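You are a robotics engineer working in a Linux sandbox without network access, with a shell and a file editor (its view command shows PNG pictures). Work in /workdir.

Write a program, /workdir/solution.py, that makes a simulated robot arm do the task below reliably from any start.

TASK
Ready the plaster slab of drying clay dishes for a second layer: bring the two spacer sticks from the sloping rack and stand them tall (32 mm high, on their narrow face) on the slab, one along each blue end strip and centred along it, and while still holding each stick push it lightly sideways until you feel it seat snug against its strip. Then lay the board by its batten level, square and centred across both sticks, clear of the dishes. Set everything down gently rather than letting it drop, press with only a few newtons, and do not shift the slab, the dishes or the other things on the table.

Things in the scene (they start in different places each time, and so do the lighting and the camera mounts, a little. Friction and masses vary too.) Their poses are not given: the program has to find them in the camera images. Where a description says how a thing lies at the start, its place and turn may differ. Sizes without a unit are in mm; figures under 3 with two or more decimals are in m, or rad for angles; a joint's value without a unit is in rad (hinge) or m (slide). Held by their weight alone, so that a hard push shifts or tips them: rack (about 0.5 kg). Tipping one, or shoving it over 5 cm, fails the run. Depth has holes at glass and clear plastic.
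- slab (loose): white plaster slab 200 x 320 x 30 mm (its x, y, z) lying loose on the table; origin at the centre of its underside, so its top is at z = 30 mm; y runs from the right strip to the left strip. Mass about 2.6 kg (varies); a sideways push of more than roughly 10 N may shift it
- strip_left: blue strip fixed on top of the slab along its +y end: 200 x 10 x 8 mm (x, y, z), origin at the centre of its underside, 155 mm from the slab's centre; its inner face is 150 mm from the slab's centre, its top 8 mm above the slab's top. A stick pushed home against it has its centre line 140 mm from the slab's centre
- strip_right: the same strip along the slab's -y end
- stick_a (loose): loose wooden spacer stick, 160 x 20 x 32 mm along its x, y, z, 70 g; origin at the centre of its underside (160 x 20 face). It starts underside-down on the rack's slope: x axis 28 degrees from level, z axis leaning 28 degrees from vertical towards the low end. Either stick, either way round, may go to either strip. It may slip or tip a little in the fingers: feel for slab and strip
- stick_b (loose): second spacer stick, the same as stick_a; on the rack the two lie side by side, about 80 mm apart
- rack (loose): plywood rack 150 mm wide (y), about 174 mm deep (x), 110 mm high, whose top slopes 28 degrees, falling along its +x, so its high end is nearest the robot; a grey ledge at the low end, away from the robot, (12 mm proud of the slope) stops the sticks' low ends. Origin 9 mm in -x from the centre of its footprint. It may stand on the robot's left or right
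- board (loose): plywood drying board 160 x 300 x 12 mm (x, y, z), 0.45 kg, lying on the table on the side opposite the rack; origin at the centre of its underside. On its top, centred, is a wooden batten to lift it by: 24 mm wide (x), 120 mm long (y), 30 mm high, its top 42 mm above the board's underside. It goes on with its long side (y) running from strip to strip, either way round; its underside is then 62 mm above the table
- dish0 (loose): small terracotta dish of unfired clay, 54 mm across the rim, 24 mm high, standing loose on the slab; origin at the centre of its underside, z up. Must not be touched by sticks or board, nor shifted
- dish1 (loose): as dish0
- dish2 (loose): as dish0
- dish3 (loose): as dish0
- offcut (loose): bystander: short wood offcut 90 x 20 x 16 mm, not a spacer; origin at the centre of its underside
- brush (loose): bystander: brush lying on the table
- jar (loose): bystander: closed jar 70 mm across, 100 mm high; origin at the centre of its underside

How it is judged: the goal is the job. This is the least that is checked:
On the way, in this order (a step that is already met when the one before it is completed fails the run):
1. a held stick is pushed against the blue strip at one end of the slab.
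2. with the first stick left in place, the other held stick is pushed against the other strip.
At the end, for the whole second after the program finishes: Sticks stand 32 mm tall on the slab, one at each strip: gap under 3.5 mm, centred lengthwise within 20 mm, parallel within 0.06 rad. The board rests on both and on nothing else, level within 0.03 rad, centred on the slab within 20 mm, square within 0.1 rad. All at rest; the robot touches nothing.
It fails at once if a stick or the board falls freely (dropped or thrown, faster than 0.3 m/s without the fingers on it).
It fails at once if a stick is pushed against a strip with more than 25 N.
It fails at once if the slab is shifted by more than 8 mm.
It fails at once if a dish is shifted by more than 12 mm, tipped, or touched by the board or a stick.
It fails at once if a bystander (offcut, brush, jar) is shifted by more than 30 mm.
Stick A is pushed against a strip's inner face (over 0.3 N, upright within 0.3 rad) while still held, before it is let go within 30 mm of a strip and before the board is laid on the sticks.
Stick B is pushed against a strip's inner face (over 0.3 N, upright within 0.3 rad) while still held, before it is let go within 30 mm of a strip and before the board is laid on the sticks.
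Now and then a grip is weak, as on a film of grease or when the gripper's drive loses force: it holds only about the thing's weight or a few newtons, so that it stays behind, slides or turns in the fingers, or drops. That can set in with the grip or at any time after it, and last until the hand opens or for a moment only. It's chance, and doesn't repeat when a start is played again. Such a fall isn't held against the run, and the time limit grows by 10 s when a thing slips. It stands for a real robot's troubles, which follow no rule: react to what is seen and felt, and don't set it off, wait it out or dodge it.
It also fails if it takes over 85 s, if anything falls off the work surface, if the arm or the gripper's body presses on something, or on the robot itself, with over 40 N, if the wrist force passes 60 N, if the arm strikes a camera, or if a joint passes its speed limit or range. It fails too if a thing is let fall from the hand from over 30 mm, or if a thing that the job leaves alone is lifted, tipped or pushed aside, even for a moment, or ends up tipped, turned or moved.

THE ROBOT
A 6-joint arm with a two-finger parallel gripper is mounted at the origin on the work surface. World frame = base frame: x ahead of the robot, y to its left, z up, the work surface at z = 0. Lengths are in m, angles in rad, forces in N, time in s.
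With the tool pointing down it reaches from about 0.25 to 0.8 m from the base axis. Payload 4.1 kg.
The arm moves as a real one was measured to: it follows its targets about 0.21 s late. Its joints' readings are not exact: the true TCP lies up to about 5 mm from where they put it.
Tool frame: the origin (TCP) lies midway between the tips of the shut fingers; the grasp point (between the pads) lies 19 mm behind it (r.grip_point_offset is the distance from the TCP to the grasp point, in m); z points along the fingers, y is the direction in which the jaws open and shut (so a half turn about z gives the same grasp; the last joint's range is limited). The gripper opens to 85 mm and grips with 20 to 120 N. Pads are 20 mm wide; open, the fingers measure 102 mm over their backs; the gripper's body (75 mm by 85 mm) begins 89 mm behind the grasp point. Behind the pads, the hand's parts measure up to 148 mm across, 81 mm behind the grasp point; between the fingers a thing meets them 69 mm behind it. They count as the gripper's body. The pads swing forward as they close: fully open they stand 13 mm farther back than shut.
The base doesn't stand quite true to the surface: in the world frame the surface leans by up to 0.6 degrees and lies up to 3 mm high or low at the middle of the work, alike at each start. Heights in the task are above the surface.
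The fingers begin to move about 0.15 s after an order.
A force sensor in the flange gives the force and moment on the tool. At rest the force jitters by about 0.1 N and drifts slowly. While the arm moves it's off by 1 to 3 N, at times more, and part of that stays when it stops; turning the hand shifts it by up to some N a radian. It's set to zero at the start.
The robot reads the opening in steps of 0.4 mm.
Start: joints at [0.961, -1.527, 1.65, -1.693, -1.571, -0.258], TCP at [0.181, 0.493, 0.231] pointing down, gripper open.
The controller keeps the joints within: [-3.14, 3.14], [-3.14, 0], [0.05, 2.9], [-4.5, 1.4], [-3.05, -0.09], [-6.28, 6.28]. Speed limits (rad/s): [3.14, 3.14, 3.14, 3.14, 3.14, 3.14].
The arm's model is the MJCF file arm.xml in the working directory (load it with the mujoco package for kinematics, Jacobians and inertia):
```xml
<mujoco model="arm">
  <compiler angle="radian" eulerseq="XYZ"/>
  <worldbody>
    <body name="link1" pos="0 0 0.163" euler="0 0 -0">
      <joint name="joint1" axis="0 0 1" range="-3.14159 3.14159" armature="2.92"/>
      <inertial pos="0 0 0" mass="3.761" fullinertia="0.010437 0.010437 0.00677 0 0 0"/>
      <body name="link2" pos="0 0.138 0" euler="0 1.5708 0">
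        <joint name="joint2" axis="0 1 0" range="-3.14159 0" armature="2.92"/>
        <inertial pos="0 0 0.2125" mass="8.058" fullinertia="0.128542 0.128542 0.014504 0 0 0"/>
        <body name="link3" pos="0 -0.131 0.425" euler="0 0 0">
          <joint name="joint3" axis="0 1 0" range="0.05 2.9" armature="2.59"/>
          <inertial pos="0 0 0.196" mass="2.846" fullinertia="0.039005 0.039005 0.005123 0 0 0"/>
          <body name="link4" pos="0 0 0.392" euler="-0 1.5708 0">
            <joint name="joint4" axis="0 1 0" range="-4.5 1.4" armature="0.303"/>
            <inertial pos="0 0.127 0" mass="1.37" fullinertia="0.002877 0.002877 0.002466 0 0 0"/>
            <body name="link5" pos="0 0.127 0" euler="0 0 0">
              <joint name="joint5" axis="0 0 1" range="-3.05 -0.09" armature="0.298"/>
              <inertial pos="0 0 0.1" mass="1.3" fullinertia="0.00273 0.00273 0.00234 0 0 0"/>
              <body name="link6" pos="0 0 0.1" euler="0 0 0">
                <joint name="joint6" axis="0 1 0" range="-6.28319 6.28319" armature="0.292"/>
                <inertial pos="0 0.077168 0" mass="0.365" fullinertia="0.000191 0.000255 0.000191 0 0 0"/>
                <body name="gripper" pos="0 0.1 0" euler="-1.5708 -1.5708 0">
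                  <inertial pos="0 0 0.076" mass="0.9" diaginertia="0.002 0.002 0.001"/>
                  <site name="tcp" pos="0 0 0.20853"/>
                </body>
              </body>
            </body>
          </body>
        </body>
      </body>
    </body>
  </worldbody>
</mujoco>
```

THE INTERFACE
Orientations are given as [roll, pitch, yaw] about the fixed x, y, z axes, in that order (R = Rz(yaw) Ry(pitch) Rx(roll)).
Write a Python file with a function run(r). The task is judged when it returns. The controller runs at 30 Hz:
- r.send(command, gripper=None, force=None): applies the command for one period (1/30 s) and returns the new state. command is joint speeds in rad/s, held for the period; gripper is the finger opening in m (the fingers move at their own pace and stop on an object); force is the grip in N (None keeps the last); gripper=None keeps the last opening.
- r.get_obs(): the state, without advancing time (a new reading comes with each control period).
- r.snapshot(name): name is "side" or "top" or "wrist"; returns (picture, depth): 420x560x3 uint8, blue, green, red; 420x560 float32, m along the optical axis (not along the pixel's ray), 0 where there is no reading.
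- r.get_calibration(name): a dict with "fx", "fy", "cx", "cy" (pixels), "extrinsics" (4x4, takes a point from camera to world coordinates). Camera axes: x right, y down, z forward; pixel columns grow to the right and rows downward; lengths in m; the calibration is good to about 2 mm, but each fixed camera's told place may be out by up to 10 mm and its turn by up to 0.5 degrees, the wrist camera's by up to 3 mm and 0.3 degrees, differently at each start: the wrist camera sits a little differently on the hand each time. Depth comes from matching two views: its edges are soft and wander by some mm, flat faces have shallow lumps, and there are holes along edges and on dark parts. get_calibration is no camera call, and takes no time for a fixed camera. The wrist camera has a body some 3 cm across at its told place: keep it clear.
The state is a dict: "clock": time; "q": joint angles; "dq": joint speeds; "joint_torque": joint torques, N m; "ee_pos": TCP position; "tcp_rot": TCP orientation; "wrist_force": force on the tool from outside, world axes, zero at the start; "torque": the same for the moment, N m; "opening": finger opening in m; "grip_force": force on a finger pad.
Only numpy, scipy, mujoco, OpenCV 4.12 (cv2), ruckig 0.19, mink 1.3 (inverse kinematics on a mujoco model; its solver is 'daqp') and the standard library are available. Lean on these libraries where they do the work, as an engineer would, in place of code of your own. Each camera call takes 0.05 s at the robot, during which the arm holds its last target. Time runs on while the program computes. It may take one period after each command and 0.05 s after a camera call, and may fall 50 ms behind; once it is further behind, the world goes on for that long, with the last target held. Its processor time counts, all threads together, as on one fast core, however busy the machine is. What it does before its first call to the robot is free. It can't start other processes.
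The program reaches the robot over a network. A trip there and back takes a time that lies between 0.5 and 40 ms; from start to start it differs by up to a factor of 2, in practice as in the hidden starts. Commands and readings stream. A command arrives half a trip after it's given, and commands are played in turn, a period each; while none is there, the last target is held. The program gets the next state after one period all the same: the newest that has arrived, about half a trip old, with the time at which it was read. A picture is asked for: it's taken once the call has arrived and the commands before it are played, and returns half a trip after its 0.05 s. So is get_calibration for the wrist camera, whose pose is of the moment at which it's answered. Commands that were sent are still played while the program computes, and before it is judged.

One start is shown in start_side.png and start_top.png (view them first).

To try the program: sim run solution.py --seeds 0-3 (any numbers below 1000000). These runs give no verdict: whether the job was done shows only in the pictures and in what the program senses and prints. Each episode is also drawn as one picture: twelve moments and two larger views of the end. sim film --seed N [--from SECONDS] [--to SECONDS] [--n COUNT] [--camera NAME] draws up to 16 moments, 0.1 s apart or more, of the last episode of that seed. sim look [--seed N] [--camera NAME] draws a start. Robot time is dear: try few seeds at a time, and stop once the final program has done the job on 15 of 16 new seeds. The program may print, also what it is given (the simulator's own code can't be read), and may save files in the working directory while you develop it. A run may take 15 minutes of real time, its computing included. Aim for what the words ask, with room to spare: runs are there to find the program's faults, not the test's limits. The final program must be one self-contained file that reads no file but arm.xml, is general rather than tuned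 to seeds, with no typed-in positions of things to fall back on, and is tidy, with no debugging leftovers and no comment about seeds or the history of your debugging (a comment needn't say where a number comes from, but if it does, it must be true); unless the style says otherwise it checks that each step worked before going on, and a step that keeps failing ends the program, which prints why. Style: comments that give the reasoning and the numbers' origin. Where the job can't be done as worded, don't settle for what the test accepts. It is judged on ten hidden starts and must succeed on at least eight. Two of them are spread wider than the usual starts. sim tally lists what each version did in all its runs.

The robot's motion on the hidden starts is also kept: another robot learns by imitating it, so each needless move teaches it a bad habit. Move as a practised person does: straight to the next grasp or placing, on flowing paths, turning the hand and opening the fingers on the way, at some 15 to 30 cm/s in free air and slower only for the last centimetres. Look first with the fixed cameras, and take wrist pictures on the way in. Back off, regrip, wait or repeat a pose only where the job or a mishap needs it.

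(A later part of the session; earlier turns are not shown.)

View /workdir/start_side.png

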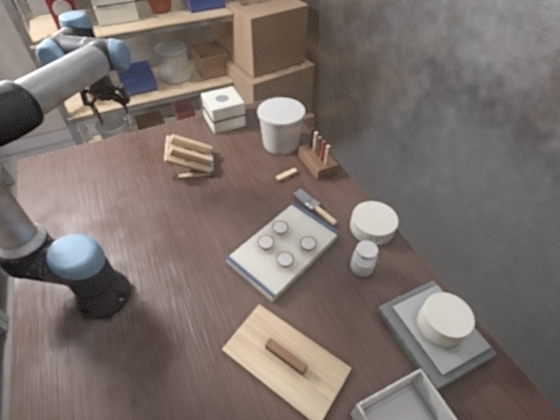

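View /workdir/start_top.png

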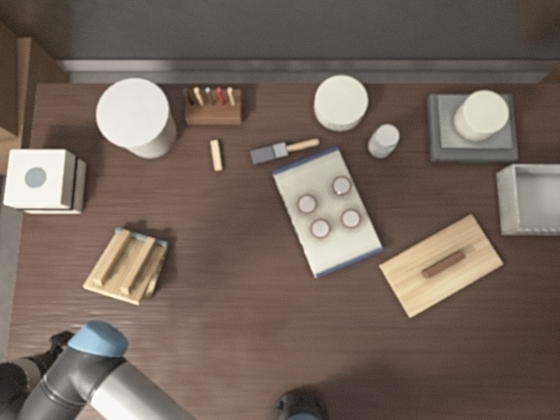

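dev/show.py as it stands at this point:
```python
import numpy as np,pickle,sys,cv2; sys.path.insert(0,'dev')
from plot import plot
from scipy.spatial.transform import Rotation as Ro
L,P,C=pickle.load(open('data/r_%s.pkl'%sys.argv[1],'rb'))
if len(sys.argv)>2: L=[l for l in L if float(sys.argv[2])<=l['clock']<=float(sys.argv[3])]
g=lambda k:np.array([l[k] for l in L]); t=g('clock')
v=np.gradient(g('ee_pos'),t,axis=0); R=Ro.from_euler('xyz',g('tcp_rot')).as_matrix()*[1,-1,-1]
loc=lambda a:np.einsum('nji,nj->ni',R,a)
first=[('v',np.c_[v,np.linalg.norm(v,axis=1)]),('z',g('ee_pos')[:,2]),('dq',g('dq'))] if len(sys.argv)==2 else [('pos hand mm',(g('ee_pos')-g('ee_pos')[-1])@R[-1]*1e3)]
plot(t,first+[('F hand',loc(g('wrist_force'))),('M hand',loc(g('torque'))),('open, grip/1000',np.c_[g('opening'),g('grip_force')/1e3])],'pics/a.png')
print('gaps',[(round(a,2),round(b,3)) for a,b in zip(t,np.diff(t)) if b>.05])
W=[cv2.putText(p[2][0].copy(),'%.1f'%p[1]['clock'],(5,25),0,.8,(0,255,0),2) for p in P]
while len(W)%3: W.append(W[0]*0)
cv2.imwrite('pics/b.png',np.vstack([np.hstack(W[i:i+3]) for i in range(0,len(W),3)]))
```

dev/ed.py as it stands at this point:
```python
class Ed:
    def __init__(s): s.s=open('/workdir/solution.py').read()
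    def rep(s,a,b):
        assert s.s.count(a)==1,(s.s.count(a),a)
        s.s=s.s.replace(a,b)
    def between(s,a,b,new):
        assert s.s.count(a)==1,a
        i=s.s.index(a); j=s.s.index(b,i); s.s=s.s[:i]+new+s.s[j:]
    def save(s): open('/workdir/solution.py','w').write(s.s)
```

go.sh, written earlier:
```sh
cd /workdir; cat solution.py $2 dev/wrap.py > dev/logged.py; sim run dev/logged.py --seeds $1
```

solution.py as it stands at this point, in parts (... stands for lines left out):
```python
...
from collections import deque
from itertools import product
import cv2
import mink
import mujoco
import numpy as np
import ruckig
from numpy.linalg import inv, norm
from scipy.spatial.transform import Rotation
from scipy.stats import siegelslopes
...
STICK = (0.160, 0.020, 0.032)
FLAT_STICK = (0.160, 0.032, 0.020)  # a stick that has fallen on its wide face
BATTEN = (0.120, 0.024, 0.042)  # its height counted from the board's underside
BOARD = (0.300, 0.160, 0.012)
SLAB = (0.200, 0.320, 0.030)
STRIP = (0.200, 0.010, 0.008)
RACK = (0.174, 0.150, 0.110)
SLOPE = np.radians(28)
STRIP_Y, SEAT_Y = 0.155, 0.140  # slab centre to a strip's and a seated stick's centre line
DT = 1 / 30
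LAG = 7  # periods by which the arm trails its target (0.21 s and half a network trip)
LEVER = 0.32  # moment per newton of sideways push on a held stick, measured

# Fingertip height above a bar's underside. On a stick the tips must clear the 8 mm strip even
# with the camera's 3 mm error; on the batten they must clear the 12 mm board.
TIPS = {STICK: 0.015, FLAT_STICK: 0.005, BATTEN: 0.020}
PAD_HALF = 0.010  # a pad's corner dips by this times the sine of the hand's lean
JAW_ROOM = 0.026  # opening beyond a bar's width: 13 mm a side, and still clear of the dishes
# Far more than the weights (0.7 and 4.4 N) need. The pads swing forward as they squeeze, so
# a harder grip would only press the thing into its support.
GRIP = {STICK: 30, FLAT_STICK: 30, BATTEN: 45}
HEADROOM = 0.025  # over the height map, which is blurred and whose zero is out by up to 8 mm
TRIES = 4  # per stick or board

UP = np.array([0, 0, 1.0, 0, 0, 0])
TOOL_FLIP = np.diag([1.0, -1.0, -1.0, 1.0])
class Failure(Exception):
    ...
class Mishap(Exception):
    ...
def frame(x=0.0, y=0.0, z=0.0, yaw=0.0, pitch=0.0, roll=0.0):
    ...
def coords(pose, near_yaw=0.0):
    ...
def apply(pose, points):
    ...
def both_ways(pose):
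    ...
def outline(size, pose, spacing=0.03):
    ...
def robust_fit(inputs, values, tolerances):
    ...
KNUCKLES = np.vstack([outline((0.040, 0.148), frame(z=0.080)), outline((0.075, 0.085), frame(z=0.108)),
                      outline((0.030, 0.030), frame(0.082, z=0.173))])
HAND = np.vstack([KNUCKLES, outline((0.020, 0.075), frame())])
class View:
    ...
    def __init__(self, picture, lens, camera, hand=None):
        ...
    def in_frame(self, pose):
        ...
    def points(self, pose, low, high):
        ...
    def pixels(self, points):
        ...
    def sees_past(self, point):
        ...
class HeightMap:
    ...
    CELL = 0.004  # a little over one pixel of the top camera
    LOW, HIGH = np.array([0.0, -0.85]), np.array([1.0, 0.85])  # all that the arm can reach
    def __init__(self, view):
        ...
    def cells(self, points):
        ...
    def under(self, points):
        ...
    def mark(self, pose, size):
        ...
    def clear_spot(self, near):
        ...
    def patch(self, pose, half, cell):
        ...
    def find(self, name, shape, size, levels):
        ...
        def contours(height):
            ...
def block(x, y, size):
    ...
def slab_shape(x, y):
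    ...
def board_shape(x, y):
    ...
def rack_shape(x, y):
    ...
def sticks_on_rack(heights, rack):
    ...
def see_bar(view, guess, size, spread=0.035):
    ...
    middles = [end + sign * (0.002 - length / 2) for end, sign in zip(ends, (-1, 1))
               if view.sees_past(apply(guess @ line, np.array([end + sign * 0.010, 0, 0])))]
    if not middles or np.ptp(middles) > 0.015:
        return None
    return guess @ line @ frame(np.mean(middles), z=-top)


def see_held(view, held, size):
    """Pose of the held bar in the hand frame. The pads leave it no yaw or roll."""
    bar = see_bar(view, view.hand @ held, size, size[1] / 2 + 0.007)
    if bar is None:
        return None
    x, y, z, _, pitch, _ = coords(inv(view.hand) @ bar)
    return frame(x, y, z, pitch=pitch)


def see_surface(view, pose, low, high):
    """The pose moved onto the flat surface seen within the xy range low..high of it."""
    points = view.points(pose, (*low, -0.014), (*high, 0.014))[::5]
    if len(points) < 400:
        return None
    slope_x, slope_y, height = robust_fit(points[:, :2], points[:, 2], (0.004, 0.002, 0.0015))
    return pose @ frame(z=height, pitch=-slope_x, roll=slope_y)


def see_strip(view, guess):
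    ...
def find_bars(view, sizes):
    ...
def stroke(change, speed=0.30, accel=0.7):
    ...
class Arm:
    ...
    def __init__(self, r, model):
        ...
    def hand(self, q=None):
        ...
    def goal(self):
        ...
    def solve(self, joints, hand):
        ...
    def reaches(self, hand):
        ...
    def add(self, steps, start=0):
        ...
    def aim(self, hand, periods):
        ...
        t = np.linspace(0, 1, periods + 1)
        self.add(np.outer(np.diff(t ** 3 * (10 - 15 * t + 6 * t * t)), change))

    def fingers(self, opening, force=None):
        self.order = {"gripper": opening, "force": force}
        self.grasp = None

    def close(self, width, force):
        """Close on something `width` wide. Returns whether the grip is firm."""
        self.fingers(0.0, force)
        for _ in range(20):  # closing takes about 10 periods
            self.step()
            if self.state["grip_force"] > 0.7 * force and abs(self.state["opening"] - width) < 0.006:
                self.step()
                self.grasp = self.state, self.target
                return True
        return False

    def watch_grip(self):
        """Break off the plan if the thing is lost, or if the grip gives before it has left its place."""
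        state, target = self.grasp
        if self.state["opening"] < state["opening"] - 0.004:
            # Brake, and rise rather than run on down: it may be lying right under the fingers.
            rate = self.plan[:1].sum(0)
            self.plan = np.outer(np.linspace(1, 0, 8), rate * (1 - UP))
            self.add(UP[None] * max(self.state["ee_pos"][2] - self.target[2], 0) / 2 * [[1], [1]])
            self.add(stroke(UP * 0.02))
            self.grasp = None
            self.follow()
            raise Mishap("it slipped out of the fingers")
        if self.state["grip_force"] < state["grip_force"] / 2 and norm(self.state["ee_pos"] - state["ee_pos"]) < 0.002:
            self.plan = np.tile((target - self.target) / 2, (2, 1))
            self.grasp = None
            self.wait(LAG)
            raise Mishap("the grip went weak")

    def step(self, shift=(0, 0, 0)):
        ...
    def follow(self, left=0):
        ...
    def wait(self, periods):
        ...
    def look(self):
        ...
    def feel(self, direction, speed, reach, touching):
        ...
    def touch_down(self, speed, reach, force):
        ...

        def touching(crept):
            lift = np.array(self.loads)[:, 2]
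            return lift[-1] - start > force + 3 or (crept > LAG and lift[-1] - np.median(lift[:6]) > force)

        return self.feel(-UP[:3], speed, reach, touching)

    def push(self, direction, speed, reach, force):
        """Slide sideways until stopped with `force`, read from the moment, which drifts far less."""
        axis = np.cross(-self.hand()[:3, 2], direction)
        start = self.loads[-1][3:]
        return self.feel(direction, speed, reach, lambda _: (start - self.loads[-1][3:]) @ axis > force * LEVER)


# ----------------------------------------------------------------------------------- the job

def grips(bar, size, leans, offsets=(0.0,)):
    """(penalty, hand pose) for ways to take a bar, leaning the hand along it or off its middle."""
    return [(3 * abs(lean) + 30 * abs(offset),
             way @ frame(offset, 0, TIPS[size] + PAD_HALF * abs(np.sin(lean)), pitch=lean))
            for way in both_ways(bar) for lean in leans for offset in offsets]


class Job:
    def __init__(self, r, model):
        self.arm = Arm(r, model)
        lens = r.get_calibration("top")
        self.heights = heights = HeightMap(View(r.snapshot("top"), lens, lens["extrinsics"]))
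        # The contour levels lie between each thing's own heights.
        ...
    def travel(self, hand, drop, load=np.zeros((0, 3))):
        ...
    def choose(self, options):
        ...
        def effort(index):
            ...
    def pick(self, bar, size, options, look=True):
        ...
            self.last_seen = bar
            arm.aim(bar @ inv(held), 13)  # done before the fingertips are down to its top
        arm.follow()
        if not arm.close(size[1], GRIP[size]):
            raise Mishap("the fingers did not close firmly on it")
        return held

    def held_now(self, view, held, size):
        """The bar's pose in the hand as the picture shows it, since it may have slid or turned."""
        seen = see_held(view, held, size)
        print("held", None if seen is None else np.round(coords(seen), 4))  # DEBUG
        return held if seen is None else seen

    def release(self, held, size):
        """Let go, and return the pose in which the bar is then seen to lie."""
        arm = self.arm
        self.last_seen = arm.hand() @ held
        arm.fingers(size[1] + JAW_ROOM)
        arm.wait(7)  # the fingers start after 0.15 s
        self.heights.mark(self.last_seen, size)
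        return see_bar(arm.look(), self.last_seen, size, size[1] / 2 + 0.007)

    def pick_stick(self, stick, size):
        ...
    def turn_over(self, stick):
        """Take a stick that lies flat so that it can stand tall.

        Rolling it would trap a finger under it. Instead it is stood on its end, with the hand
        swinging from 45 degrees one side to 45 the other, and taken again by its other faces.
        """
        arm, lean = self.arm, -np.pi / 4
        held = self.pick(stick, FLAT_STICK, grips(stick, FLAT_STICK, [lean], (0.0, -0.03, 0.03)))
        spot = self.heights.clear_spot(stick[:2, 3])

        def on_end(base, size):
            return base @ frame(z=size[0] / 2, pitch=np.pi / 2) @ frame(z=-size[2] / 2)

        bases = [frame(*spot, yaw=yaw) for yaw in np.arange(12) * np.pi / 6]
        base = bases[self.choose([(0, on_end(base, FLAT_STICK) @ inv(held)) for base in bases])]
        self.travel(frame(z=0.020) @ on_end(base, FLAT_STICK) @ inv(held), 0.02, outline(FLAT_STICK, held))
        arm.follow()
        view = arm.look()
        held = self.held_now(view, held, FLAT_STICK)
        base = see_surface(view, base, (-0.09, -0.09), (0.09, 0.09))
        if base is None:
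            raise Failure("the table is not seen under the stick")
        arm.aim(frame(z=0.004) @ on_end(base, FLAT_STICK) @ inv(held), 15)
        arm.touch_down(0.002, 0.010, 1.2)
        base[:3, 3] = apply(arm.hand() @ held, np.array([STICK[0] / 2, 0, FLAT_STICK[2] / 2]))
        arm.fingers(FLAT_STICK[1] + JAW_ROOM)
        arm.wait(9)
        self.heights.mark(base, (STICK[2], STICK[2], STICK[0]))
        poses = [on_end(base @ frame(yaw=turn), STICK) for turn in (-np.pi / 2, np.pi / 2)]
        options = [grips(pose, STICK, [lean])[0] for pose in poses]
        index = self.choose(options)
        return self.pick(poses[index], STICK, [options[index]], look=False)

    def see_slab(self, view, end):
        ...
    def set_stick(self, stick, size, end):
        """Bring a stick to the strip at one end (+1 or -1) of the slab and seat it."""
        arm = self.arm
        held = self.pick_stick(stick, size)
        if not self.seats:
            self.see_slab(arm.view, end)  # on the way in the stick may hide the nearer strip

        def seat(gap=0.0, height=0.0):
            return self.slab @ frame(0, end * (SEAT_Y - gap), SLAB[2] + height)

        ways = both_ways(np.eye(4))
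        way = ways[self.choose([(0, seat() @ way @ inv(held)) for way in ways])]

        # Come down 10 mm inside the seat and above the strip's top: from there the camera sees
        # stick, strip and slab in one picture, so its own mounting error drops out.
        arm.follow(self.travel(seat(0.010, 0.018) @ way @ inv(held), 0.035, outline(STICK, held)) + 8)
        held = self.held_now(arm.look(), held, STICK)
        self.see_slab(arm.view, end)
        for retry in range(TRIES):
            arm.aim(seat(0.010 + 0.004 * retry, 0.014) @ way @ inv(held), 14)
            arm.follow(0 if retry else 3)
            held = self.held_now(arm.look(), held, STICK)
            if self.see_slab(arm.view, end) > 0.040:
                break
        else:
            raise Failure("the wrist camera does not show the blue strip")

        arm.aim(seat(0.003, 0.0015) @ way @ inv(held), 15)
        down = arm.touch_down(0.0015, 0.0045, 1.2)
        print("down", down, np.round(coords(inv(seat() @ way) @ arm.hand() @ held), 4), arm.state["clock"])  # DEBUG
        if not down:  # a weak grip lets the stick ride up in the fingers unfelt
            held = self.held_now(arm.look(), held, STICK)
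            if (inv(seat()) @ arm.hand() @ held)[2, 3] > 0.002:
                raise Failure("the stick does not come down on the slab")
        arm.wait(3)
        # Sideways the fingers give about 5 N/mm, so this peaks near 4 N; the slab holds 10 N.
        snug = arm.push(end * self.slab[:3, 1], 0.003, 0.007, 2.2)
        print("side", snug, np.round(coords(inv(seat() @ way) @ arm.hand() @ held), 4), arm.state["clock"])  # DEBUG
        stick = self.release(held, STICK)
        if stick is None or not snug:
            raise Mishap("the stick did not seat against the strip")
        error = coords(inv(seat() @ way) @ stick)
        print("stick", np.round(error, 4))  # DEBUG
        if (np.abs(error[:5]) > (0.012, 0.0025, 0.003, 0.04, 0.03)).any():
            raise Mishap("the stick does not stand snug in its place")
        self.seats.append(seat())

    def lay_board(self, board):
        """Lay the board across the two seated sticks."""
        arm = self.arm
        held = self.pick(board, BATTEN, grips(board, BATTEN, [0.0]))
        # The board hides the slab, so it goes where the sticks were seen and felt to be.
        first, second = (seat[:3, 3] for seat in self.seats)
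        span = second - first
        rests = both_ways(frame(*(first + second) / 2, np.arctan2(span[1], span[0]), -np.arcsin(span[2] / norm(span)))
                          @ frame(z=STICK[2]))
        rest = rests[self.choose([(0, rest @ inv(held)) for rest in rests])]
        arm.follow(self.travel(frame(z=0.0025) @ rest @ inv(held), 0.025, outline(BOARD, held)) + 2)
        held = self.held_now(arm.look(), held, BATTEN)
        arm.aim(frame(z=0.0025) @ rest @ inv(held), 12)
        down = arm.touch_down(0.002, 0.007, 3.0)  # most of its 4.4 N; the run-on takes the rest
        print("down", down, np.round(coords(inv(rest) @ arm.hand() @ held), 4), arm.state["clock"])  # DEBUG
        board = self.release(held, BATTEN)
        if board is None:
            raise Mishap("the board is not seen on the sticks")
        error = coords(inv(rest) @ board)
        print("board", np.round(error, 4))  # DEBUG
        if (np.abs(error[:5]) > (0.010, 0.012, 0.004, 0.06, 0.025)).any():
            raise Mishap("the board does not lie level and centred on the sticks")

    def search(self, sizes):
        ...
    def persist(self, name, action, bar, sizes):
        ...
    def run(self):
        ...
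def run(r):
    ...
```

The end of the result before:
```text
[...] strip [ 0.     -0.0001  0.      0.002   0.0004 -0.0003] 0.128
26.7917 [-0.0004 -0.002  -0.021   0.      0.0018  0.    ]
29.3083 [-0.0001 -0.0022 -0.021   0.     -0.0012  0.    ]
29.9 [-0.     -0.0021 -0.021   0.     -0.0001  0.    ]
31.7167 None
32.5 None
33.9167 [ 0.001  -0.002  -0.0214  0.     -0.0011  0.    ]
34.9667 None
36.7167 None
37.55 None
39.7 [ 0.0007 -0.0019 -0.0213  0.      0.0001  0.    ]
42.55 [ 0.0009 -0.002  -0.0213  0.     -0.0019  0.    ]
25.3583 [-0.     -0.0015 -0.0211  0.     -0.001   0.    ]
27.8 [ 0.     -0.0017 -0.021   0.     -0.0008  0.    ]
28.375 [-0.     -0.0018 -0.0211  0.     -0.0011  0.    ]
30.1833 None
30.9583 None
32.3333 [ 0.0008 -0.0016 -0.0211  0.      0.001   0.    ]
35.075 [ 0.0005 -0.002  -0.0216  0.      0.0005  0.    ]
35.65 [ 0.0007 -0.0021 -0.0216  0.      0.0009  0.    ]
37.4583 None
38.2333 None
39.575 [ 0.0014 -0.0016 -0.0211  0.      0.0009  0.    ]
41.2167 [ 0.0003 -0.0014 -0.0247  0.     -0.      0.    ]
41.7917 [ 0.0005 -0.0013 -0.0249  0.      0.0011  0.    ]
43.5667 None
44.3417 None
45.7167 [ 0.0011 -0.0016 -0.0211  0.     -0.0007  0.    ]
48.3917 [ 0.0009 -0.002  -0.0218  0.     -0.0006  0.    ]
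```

```bash
cd /workdir; python dev/show.py 29797 38.5 42; python - <<'E'
import sys; sys.path.insert(0,'dev')
from ed import Ed
e=Ed()
e.between("        arm.follow(self.travel(frame(z=0.0025)","        down = arm.touch_down(0.002",'''        # Two looks on the way down, as it may slide in the fingers at any moment.
        arm.follow(self.travel(frame(z=0.008) @ rest @ inv(held), 0.025, outline(BOARD, held)) + 6)
        held = self.held_now(arm.look(), held, BATTEN)
        arm.aim(frame(z=0.008) @ rest @ inv(held), 12)
        arm.follow(2)
        held = self.held_now(arm.look(), held, BATTEN)
        arm.aim(frame(z=0.0018) @ rest @ inv(held), 14)
''')
e.save()
E
sh dev/go.sh 4-7
```

View /workdir/pics/a.png

```text
gaps [(np.float64(39.58), np.float64(0.108)), (np.float64(41.22), np.float64(0.108)), (np.float64(41.79), np.float64(0.108))]
seed 4: ran (27.92 s, 0.22 s of it while the program computed)
  peaks (forces smoothed over 0.04 s; joint_speed as a share of its limit): {'wrist_N': 11.87, 'joint_speed': 0.39}
  printed:
    pick [ 0.0125 -0.001  -0.0029 -0.006  -0.0057  0.    ] [ 0.     0.    -0.015  0.     0.     0.   ]
    strip [ 0.003  -0.0012 -0.0036  0.0025 -0.0062  0.0038] 0.191
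    held [-0.0001 -0.0012 -0.0145  0.     -0.0003  0.    ]
    strip [ 0.006  -0.0007  0.001   0.     -0.0003  0.0001] 0.038
    held [-0.0001 -0.0013 -0.0145  0.     -0.0002  0.    ]
    strip [ 0.002  -0.0011  0.0004  0.0066 -0.0003 -0.0004] 0.104
    down True [-0.      0.003   0.0008  0.      0.     -0.    ] 8.0417
    side True [ 0.0001  0.0002  0.0008  0.0001 -0.0003  0.0007] 9.4083
    stick [-0.0001  0.0007  0.0008 -0.0044  0.0014  0.0007]
    pick [ 0.0127 -0.0033 -0.0033 -0.0225 -0.0045 -0.    ] [ 0.     0.    -0.015  0.     0.     0.   ]
    held [-0.001  -0.0012 -0.0146  0.     -0.0013  0.    ]
    strip [-0.0015  0.0027  0.0001 -0.0023  0.0002  0.0032] 0.204
    held [-0.001  -0.0013 -0.0146  0.     -0.0013  0.    ]
    strip [ 0.003  -0.0002  0.0007  0.0002 -0.0002 -0.0001] 0.106
    down True [-0.     -0.003   0.0002  0.      0.     -0.    ] 17.0833
    side True [ 0.     -0.0011  0.0001 -0.0003 -0.0001 -0.0007] 18.1833
    stick [ 0.0005 -0.001   0.0001  0.0015  0.0001 -0.0007]
    pick [ 0.0077 -0.0014 -0.001   0.0303 -0.0045  0.    ] [ 0.    0.   -0.02  0.    0.    0.  ]
    held [ 0.0011 -0.0013 -0.0204  0.     -0.0004  0.    ]
    held [ 0.0007 -0.0014 -0.0204  0.     -0.0002  0.    ]
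    down True [-0.     -0.0001  0.0007  0.      0.     -0.0005] 25.1833
    board [-0.0001 -0.0004  0.0005 -0.0007 -0.0002 -0.0005]
    Both sticks are seated and the board lies on them.
    log /workdir/data/r_4210.pkl
seed 5: ran (30.47 s, 0.15 s of it while the program computed)
  peaks (forces smoothed over 0.04 s; joint_speed as a share of its limit): {'wrist_N': 11.29, 'joint_speed': 0.4}
  printed:
    pick [ 0.0082 -0.0058 -0.0024 -0.0152 -0.0072  0.    ] [ 0.     0.    -0.015  0.     0.    -0.   ]
    The first stick, at 3.2 s: the grip went weak.
    found [ 0.445  0.434  0.062 -0.016  0.481 -0.01 ] (0.16, 0.02, 0.032)
    pick [-0.     -0.     -0.      0.0031 -0.0002  0.    ] [ 0.     0.    -0.015  0.     0.     0.   ]
    held [-0.0006 -0.0022 -0.0152  0.     -0.0002  0.    ]
    strip [ 0.      0.     -0.0009  0.     -0.0116 -0.0016] 0.0
    held [-0.0006 -0.0022 -0.0152  0.      0.0003  0.    ]
    strip [ 0.004   0.0011  0.002   0.0069  0.0033 -0.0002] 0.101
    down True [-0.     -0.003  -0.0002 -0.      0.      0.    ] 8.8833
    side True [ 0.     -0.0007 -0.0002 -0.0002 -0.0001 -0.0005] 10.05
    stick [ 0.0002 -0.0005 -0.0002 -0.0023 -0.0003 -0.0005]
    pick [ 0.0079 -0.0044 -0.0018  0.0007 -0.0078 -0.    ] [ 0.     0.    -0.015  0.     0.    -0.   ]
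    held [-0.001  -0.0021 -0.015   0.     -0.0011  0.    ]
    strip [-0.001  -0.0014 -0.0007 -0.0006  0.001  -0.0021] 0.178
    held [-0.001  -0.0021 -0.0151  0.     -0.0005  0.    ]
    strip [-0.     -0.0001 -0.0001  0.0014 -0.0006 -0.0013] 0.097
    down True [-0.      0.003   0.0004 -0.      0.      0.    ] 18.4083
    side True [ 0.     -0.      0.0004  0.0003  0.      0.0006] 19.8417
    stick [ 0.0004  0.0006  0.0004 -0.0014  0.0006  0.0006]
    pick [ 0.0035 -0.0046 -0.001  -0.0065 -0.0006 -0.    ] [-0.    0.   -0.02  0.    0.    0.  ]
    held [ 0.0005 -0.0021 -0.0205  0.     -0.0004  0.    ]
    held [ 0.     -0.002  -0.0205  0.     -0.0004  0.    ]
    down True [ 0.      0.0001  0.0001 -0.     -0.      0.0001] 27.7333
    board [-0.0003  0.0002  0.0002 -0.0034  0.0086  0.0001]
    Both sticks are seated and the board lies on them.
    log /workdir/data/r_14414.pkl
seed 6: ran (28.7 s, 0.18 s of it while the program computed)
  peaks (forces smoothed over 0.04 s; joint_speed as a share of its limit): {'wrist_N': 8.52, 'joint_speed': 0.39}
  printed:
    pick [ 0.0106 -0.0006  0.0052  0.0281 -0.0075  0.    ] [-0.     0.    -0.015  0.     0.    -0.   ]
    strip [ 0.     -0.      0.0051  0.     -0.0105  0.0044] 0.0
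    held [ 0.0003 -0.0023 -0.0157  0.      0.      0.    ]
    strip [0.     0.0012 0.0006 0.0004 0.0041 0.0067] 0.073
    held [ 0.0008 -0.0023 -0.0156  0.      0.0001  0.    ]
    strip [0.     0.0001 0.0004 0.0034 0.002  0.0001] 0.104
    down True [-0.     -0.003   0.0003  0.      0.     -0.    ] 6.9167
    side True [ 0.     -0.0003  0.0002 -0.0001 -0.     -0.0006] 8.25
    stick [ 0.     -0.0006  0.0002 -0.0015  0.0014 -0.0006]
    pick [ 0.0079 -0.0035  0.0035  0.0303 -0.0079  0.    ] [ 0.     0.    -0.015  0.     0.    -0.   ]
    held [ 0.0008 -0.0023 -0.0149  0.      0.0008  0.    ]
    strip [-0.0005 -0.0009  0.0018  0.0021  0.0018  0.0002] 0.202
    held [ 0.0008 -0.0024 -0.0149  0.      0.0008  0.    ]
    strip [-0.     -0.0006  0.0005 -0.0023 -0.0023 -0.0029] 0.105
    down True [-0.      0.003  -0.0005  0.      0.     -0.    ] 16.5667
    side True [ 0.     -0.0005 -0.0005  0.0001 -0.0002  0.0007] 18.1333
    stick [-0.     -0.0002 -0.0005 -0.0004  0.0008  0.0007]
    pick [ 0.0031 -0.0043  0.0035 -0.0171  0.0076  0.    ] [-0.    0.   -0.02  0.    0.    0.  ]
    held [ 0.     -0.0024 -0.0202  0.     -0.0004  0.    ]
    held [ 0.     -0.0025 -0.0202  0.      0.      0.    ]
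    down True [ 0.     -0.0001 -0.0001  0.     -0.0001 -0.0003] 25.9583
    board [-0.0002  0.     -0.0001  0.0016  0.0077 -0.0003]
    Both sticks are seated and the board lies on them.
    log /workdir/data/r_39788.pkl
seed 7: ran (30.87 s, 0.15 s of it while the program computed)
  peaks (forces smoothed over 0.04 s; joint_speed as a share of its limit): {'wrist_N': 7.99, 'joint_speed': 0.31}
  printed:
    pick [ 0.0067  0.0028 -0.0018 -0.0048 -0.003   0.    ] [ 0.     0.    -0.015  0.     0.    -0.   ]
    held [-0.0001 -0.0006 -0.0152  0.     -0.001   0.    ]
    strip [ 0.     -0.      0.0007  0.     -0.0039  0.0046] 0.0
    held [-0.0001 -0.0006 -0.0151  0.     -0.0008  0.    ]
    strip [ 0.001  -0.0036  0.0008  0.0044  0.0002 -0.0011] 0.115
    down True [-0.      0.003  -0.0001 -0.      0.      0.    ] 9.1417
    side True [ 0.0001  0.0003 -0.0001  0.     -0.0002  0.0007] 10.475
    stick [ 0.      0.0003 -0.0001 -0.0028  0.0002  0.0007]
    pick [ 0.0065  0.0035 -0.0019 -0.0132 -0.0036  0.    ] [ 0.     0.    -0.015  0.     0.    -0.   ]
    held [-0.0001 -0.0006 -0.0151  0.      0.0002  0.    ]
    strip [-0.0005  0.0021 -0.0002 -0.0016 -0.0006  0.0013] 0.204
    held [-0.0001 -0.0006 -0.015   0.     -0.0006  0.    ]
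    strip [ 0.002  -0.      0.0007 -0.     -0.0005  0.0017] 0.104
    down True [-0.     -0.003   0.     -0.      0.0001 -0.    ] 18.7917
    side True [ 0.0001 -0.0007  0.     -0.0003 -0.0001 -0.0006] 19.9917
    stick [ 0.0004 -0.0004 -0.     -0.0012  0.0011 -0.0006]
    pick [ 0.0058 -0.0049  0.0033  0.0086 -0.0046  0.    ] [ 0.    0.   -0.02  0.    0.    0.  ]
    held [ 0.0019 -0.0008 -0.0203  0.     -0.0007  0.    ]
    held [ 0.0019 -0.0006 -0.0203  0.     -0.0004  0.    ]
    down True [-0.      0.0002  0.     -0.      0.0002  0.0005] 28.1417
    board [-0.0003  0.0003  0.     -0.001   0.0045  0.0005]
    Both sticks are seated and the board lies on them.
    log /workdir/data/r_98199.pkl
seed 4 drawn, picture: /workdir/pics/film_18_4.png
seed 5 drawn, picture: /workdir/pics/film_18_5.png
seed 6 drawn, picture: /workdir/pics/film_18_6.png
seed 7 drawn, picture: /workdir/pics/film_18_7.png
4 run
```

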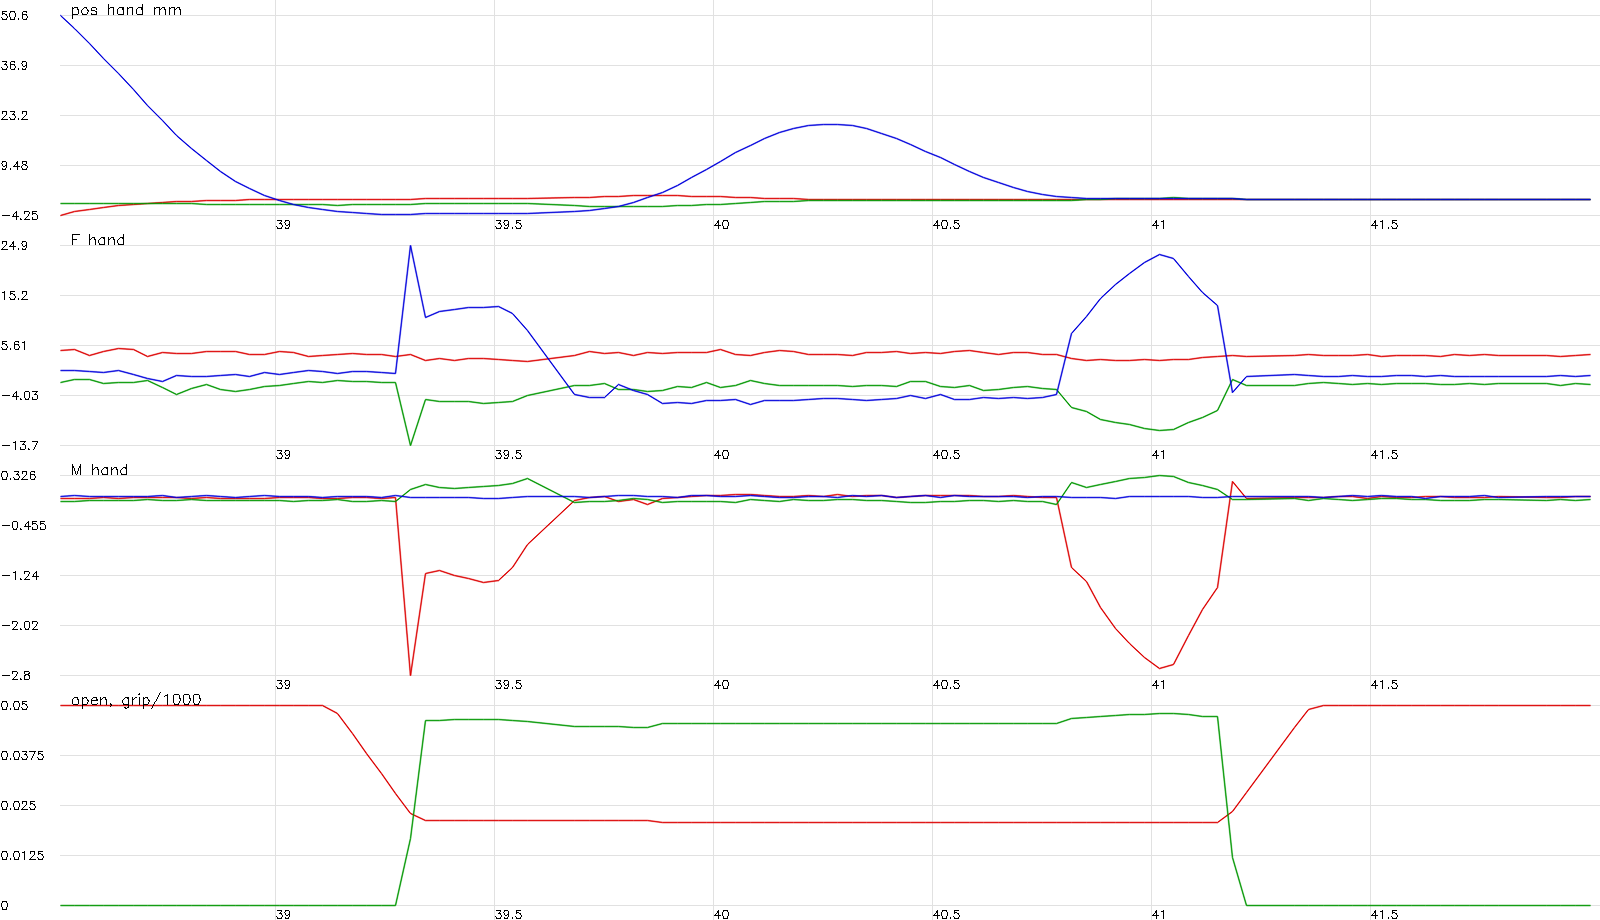

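```bash
cd /workdir; python dev/show.py 14414
```

View /workdir/pics/a.png

View /workdir/pics/film_18_5.png

```text
gaps [(np.float64(1.65), np.float64(0.117)), (np.float64(3.53), np.float64(0.192)), (np.float64(6.36), np.float64(0.117)), (np.float64(6.91), np.float64(0.108)), (np.float64(10.28), np.float64(0.117)), (np.float64(12.33), np.float64(0.117)), (np.float64(16.28), np.float64(0.108)), (np.float64(16.82), np.float64(0.117)), (np.float64(20.08), np.float64(0.117)), (np.float64(22.26), np.float64(0.108)), (np.float64(25.6), np.float64(0.117)), (np.float64(26.15), np.float64(0.117)), (np.float64(27.97), np.float64(0.108))]
```

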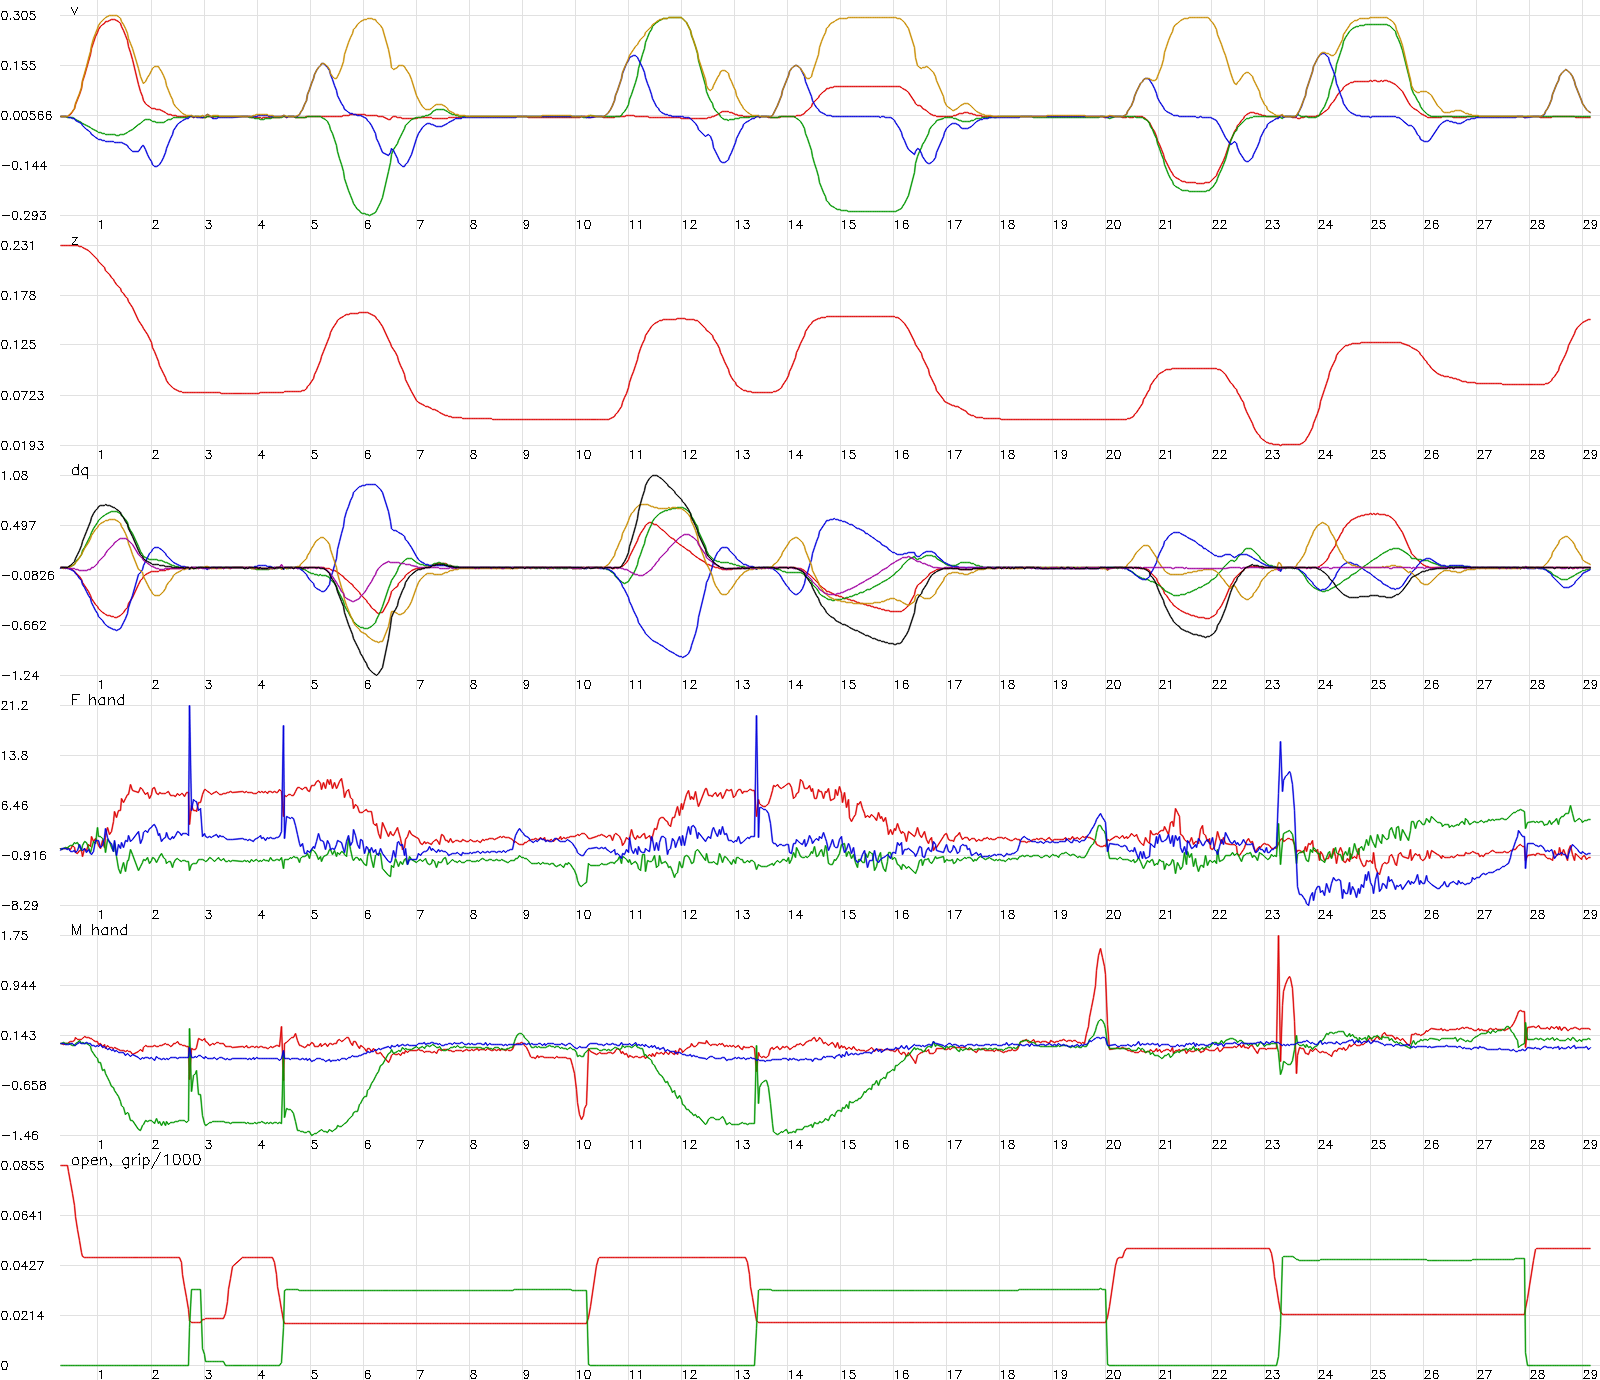

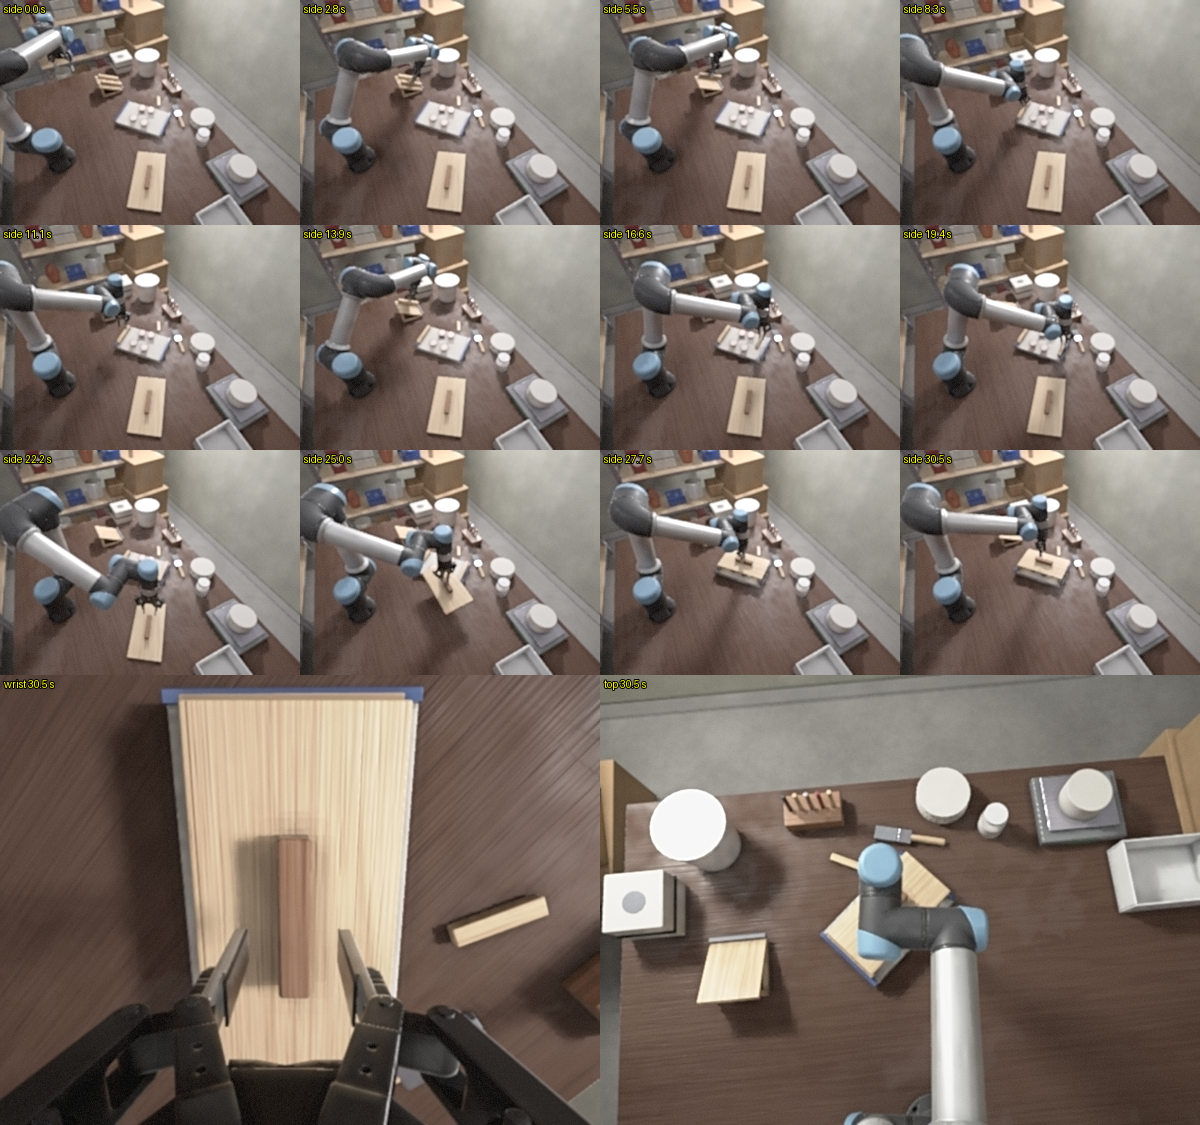

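```bash
cd /workdir; python - <<'E'
import sys; sys.path.insert(0,'dev')
from ed import Ed
e=Ed()
e.between("# Far more than the weights","HEADROOM",'''# Several times what the weights (0.7 and 4.4 N) need. The pads swing forward as they squeeze,
# so a harder grip would only press the thing into its support.
GRIP = {STICK: 25, FLAT_STICK: 25, BATTEN: 35}
''')
e.between("    def close(self","    def watch_grip",'''    def close(self, width, force):
        """Close on something `width` wide. Returns whether the grip is firm.

        The last millimetres are ordered at a third of the fingers' own speed, so that they do
        not knock, and the hand rises by the 0.4 mm that the pads swing forward as they squeeze.
        """
        for opening in np.r_[[0.006] * 4, np.arange(0.0045, -0.005, -0.0015)] + width:
            self.fingers(opening, force)
            self.step(UP[:3] * 0.0001 * (opening < width + 0.0005))
        self.fingers(0.0, force)
        for _ in range(15):
            self.step()
            if self.state["grip_force"] > 0.8 * force and abs(self.state["opening"] - width) < 0.006:
                self.grasp = self.state, self.target
                return True
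        return False

''')
e.between("    def push(self","# ------",'''    def push(self, direction, speed, reach, force):
        """Slide sideways until stopped with `force`, read from the moment, which drifts far less."""
        axis = np.cross(-self.hand()[:3, 2], direction)
        origin, sliding = self.state["ee_pos"], self.loads[-1][3:]

        def touching(_):
            nonlocal sliding
            if (self.state["ee_pos"] - origin) @ direction < 0.0005:  # friction is still building up
                sliding = self.loads[-1][3:]
            # Pushed with more than about its grip force, a weak hand would let the stick roll over.
            limit = np.clip(0.5 * self.state["grip_force"], 0.8, force)
            return (sliding - self.loads[-1][3:]) @ axis > limit * LEVER

        return self.feel(direction, speed, reach, touching)


''')
e.rep("arm.push(end * self.slab[:3, 1], 0.003, 0.007, 2.2)","arm.push(end * self.slab[:3, 1], 0.003, 0.007, 2.0)")
e.between("def see_held(","def see_surface","")
e.between("    def held_now(","    def release",'''    def look_held(self, held, size):
        """Take a wrist picture and return the bar's pose in the hand, as it may have slid or turned."""
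        view = self.arm.look()
        bar = see_bar(view, view.hand @ held, size, size[1] / 2 + 0.007)
        print("held", None if bar is None else np.round(coords(inv(view.hand) @ bar), 4))  # DEBUG
        if bar is None:
            return held
        # The pads centre and square it, so what is seen of a sideways offset is the camera's error.
        x, y, z, _, pitch, _ = coords(inv(view.hand) @ bar)
        self.arm.mount = frame(y=-y) @ self.arm.mount
        view.camera = view.hand @ self.arm.mount
        return frame(x, 0, z, pitch=pitch)

''')
e.rep('''        view = arm.look()
        held = self.held_now(view, held, FLAT_STICK)
        base = see_surface(view,''','''        held = self.look_held(held, FLAT_STICK)
        base = see_surface(arm.view,''')
e.s=e.s.replace("self.held_now(arm.look(), held","self.look_held(held")
e.save()
E
cat > dev/inj_tpl.py <<'E'

# ---- fault injection (development only): open the fingers briefly DELAY s after grip number K ----
_run0=run
class _Inj:
    def __init__(s,r): s.r=r; s.n=0; s.t=None; s.was=False
    def __getattr__(s,a): return getattr(s.r,a)
    def send(s,c,**k):
        t=s.r.get_obs()['clock']; shut=k.get('gripper')==0.0
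        if shut and not s.was:
            s.n+=1
            if s.n==_K: s.t=t+_DELAY
        s.was=shut
        inj=s.t is not None and s.t<t<s.t+.2
        if inj: k=dict(k,gripper=.03)
        return s.r.send(c,**k)
def run(r): _run0(_Inj(r))
E
inj(){ (echo "_K,_DELAY=$1,$2"; cat dev/inj_tpl.py) > dev/inj.py; sh dev/go.sh $3 dev/inj.py; }; inj 1 1.15 0-1
```

```text
seed 0: ran (36.49 s, 0.23 s of it while the program computed)
  peaks (forces smoothed over 0.04 s; joint_speed as a share of its limit): {'wrist_N': 6.31, 'joint_speed': 0.3}
  printed:
    pick [-0.003   0.0001 -0.0063  0.0089 -0.0067 -0.    ] [-0.     0.    -0.015  0.     0.     0.   ]
    strip [-0.01    0.      0.0024  0.0003 -0.0061  0.0001] 0.103
    The first stick, at 7.3 s: it slipped out of the fingers.
    found [ 5.060e-01 -3.190e-01  1.000e-03 -3.102e+00  6.000e-03 -1.200e-02] (0.16, 0.02, 0.032)
    pick [ 0.0002 -0.0003  0.0002 -0.0037 -0.0009  0.    ] [-0.     0.    -0.015  0.     0.     0.   ]
    strip [ 0.     -0.0007 -0.0001  0.0081 -0.0009  0.0032] 0.172
    held [ 0.0008 -0.002  -0.0153 -0.0016  0.0002 -0.    ]
    strip [ 0.004   0.0008 -0.0003  0.0036 -0.0005  0.0002] 0.051
    held [ 0.0003 -0.0001 -0.0153 -0.0027  0.0009 -0.    ]
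    strip [ 0.     -0.0002  0.0004 -0.0032  0.0004 -0.0013] 0.107
    down True [-0.      0.003  -0.0001  0.      0.     -0.    ] 14.8667
    side True [ 0.     -0.     -0.0001  0.0002 -0.0001  0.0005] 16.3
    stick [-0.      0.0001 -0.0001 -0.002   0.001   0.0005]
    pick [-0.0024  0.0022 -0.0065  0.0122 -0.0049  0.    ] [ 0.     0.    -0.015  0.     0.     0.   ]
    held [ 0.0004  0.     -0.0143  0.0014 -0.0009  0.    ]
    strip [-0.001   0.002  -0.0007 -0.0005 -0.0015  0.0006] 0.205
    held [-0.0001  0.     -0.0143 -0.0005 -0.0009  0.    ]
    strip [ 0.002  -0.0004  0.0005  0.0003  0.0005  0.0023] 0.106
    down True [-0.     -0.003  -0.0002  0.      0.0001  0.    ] 24.775
    side True [ 0.     -0.0003 -0.0001 -0.0002 -0.     -0.0008] 26.1083
    stick [ 0.     -0.0006 -0.0001 -0.0038  0.0002 -0.0008]
    pick [-0.0081 -0.0032  0.0037  0.0053 -0.0072  0.    ] [ 0.    0.   -0.02  0.    0.    0.  ]
    held [ 0.0004  0.     -0.0203 -0.0016 -0.0007  0.    ]
    held [ 0.0005 -0.0001 -0.0203 -0.0011 -0.0009  0.    ]
    down True [-0.0001 -0.0001  0.0001 -0.      0.0003 -0.0004] 33.7583
    board [ 0.0001 -0.0003 -0.     -0.0005 -0.0013 -0.0004]
    Both sticks are seated and the board lies on them.
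    log /workdir/data/r_24875.pkl
seed 1: stopped at 11.13 s: the force at the wrist passed 60 N (11.13 s, 0.23 s of it while the program computed)
  peaks (forces smoothed over 0.04 s; joint_speed as a share of its limit): {'wrist_N': 60.01, 'joint_speed': 0.27}
  printed:
    pick [ 0.0122 -0.0116  0.0006 -0.0088 -0.0044  0.    ] [-0.     0.    -0.015  0.     0.     0.   ]
    The first stick, at 7.1 s: it slipped out of the fingers.
    found [ 0.387 -0.375  0.045  2.664 -0.456  0.147] (0.16, 0.032, 0.02)
    pick [-0.0134 -0.0074 -0.0009  0.0929  0.0029 -0.    ] [-0.009  0.    -0.009  0.     0.785  0.   ]
    log /workdir/data/r_2341.pkl
seed 0 drawn, picture: /workdir/pics/film_20_0.png
seed 1 drawn, picture: /workdir/pics/film_20_1.png
2 run
```

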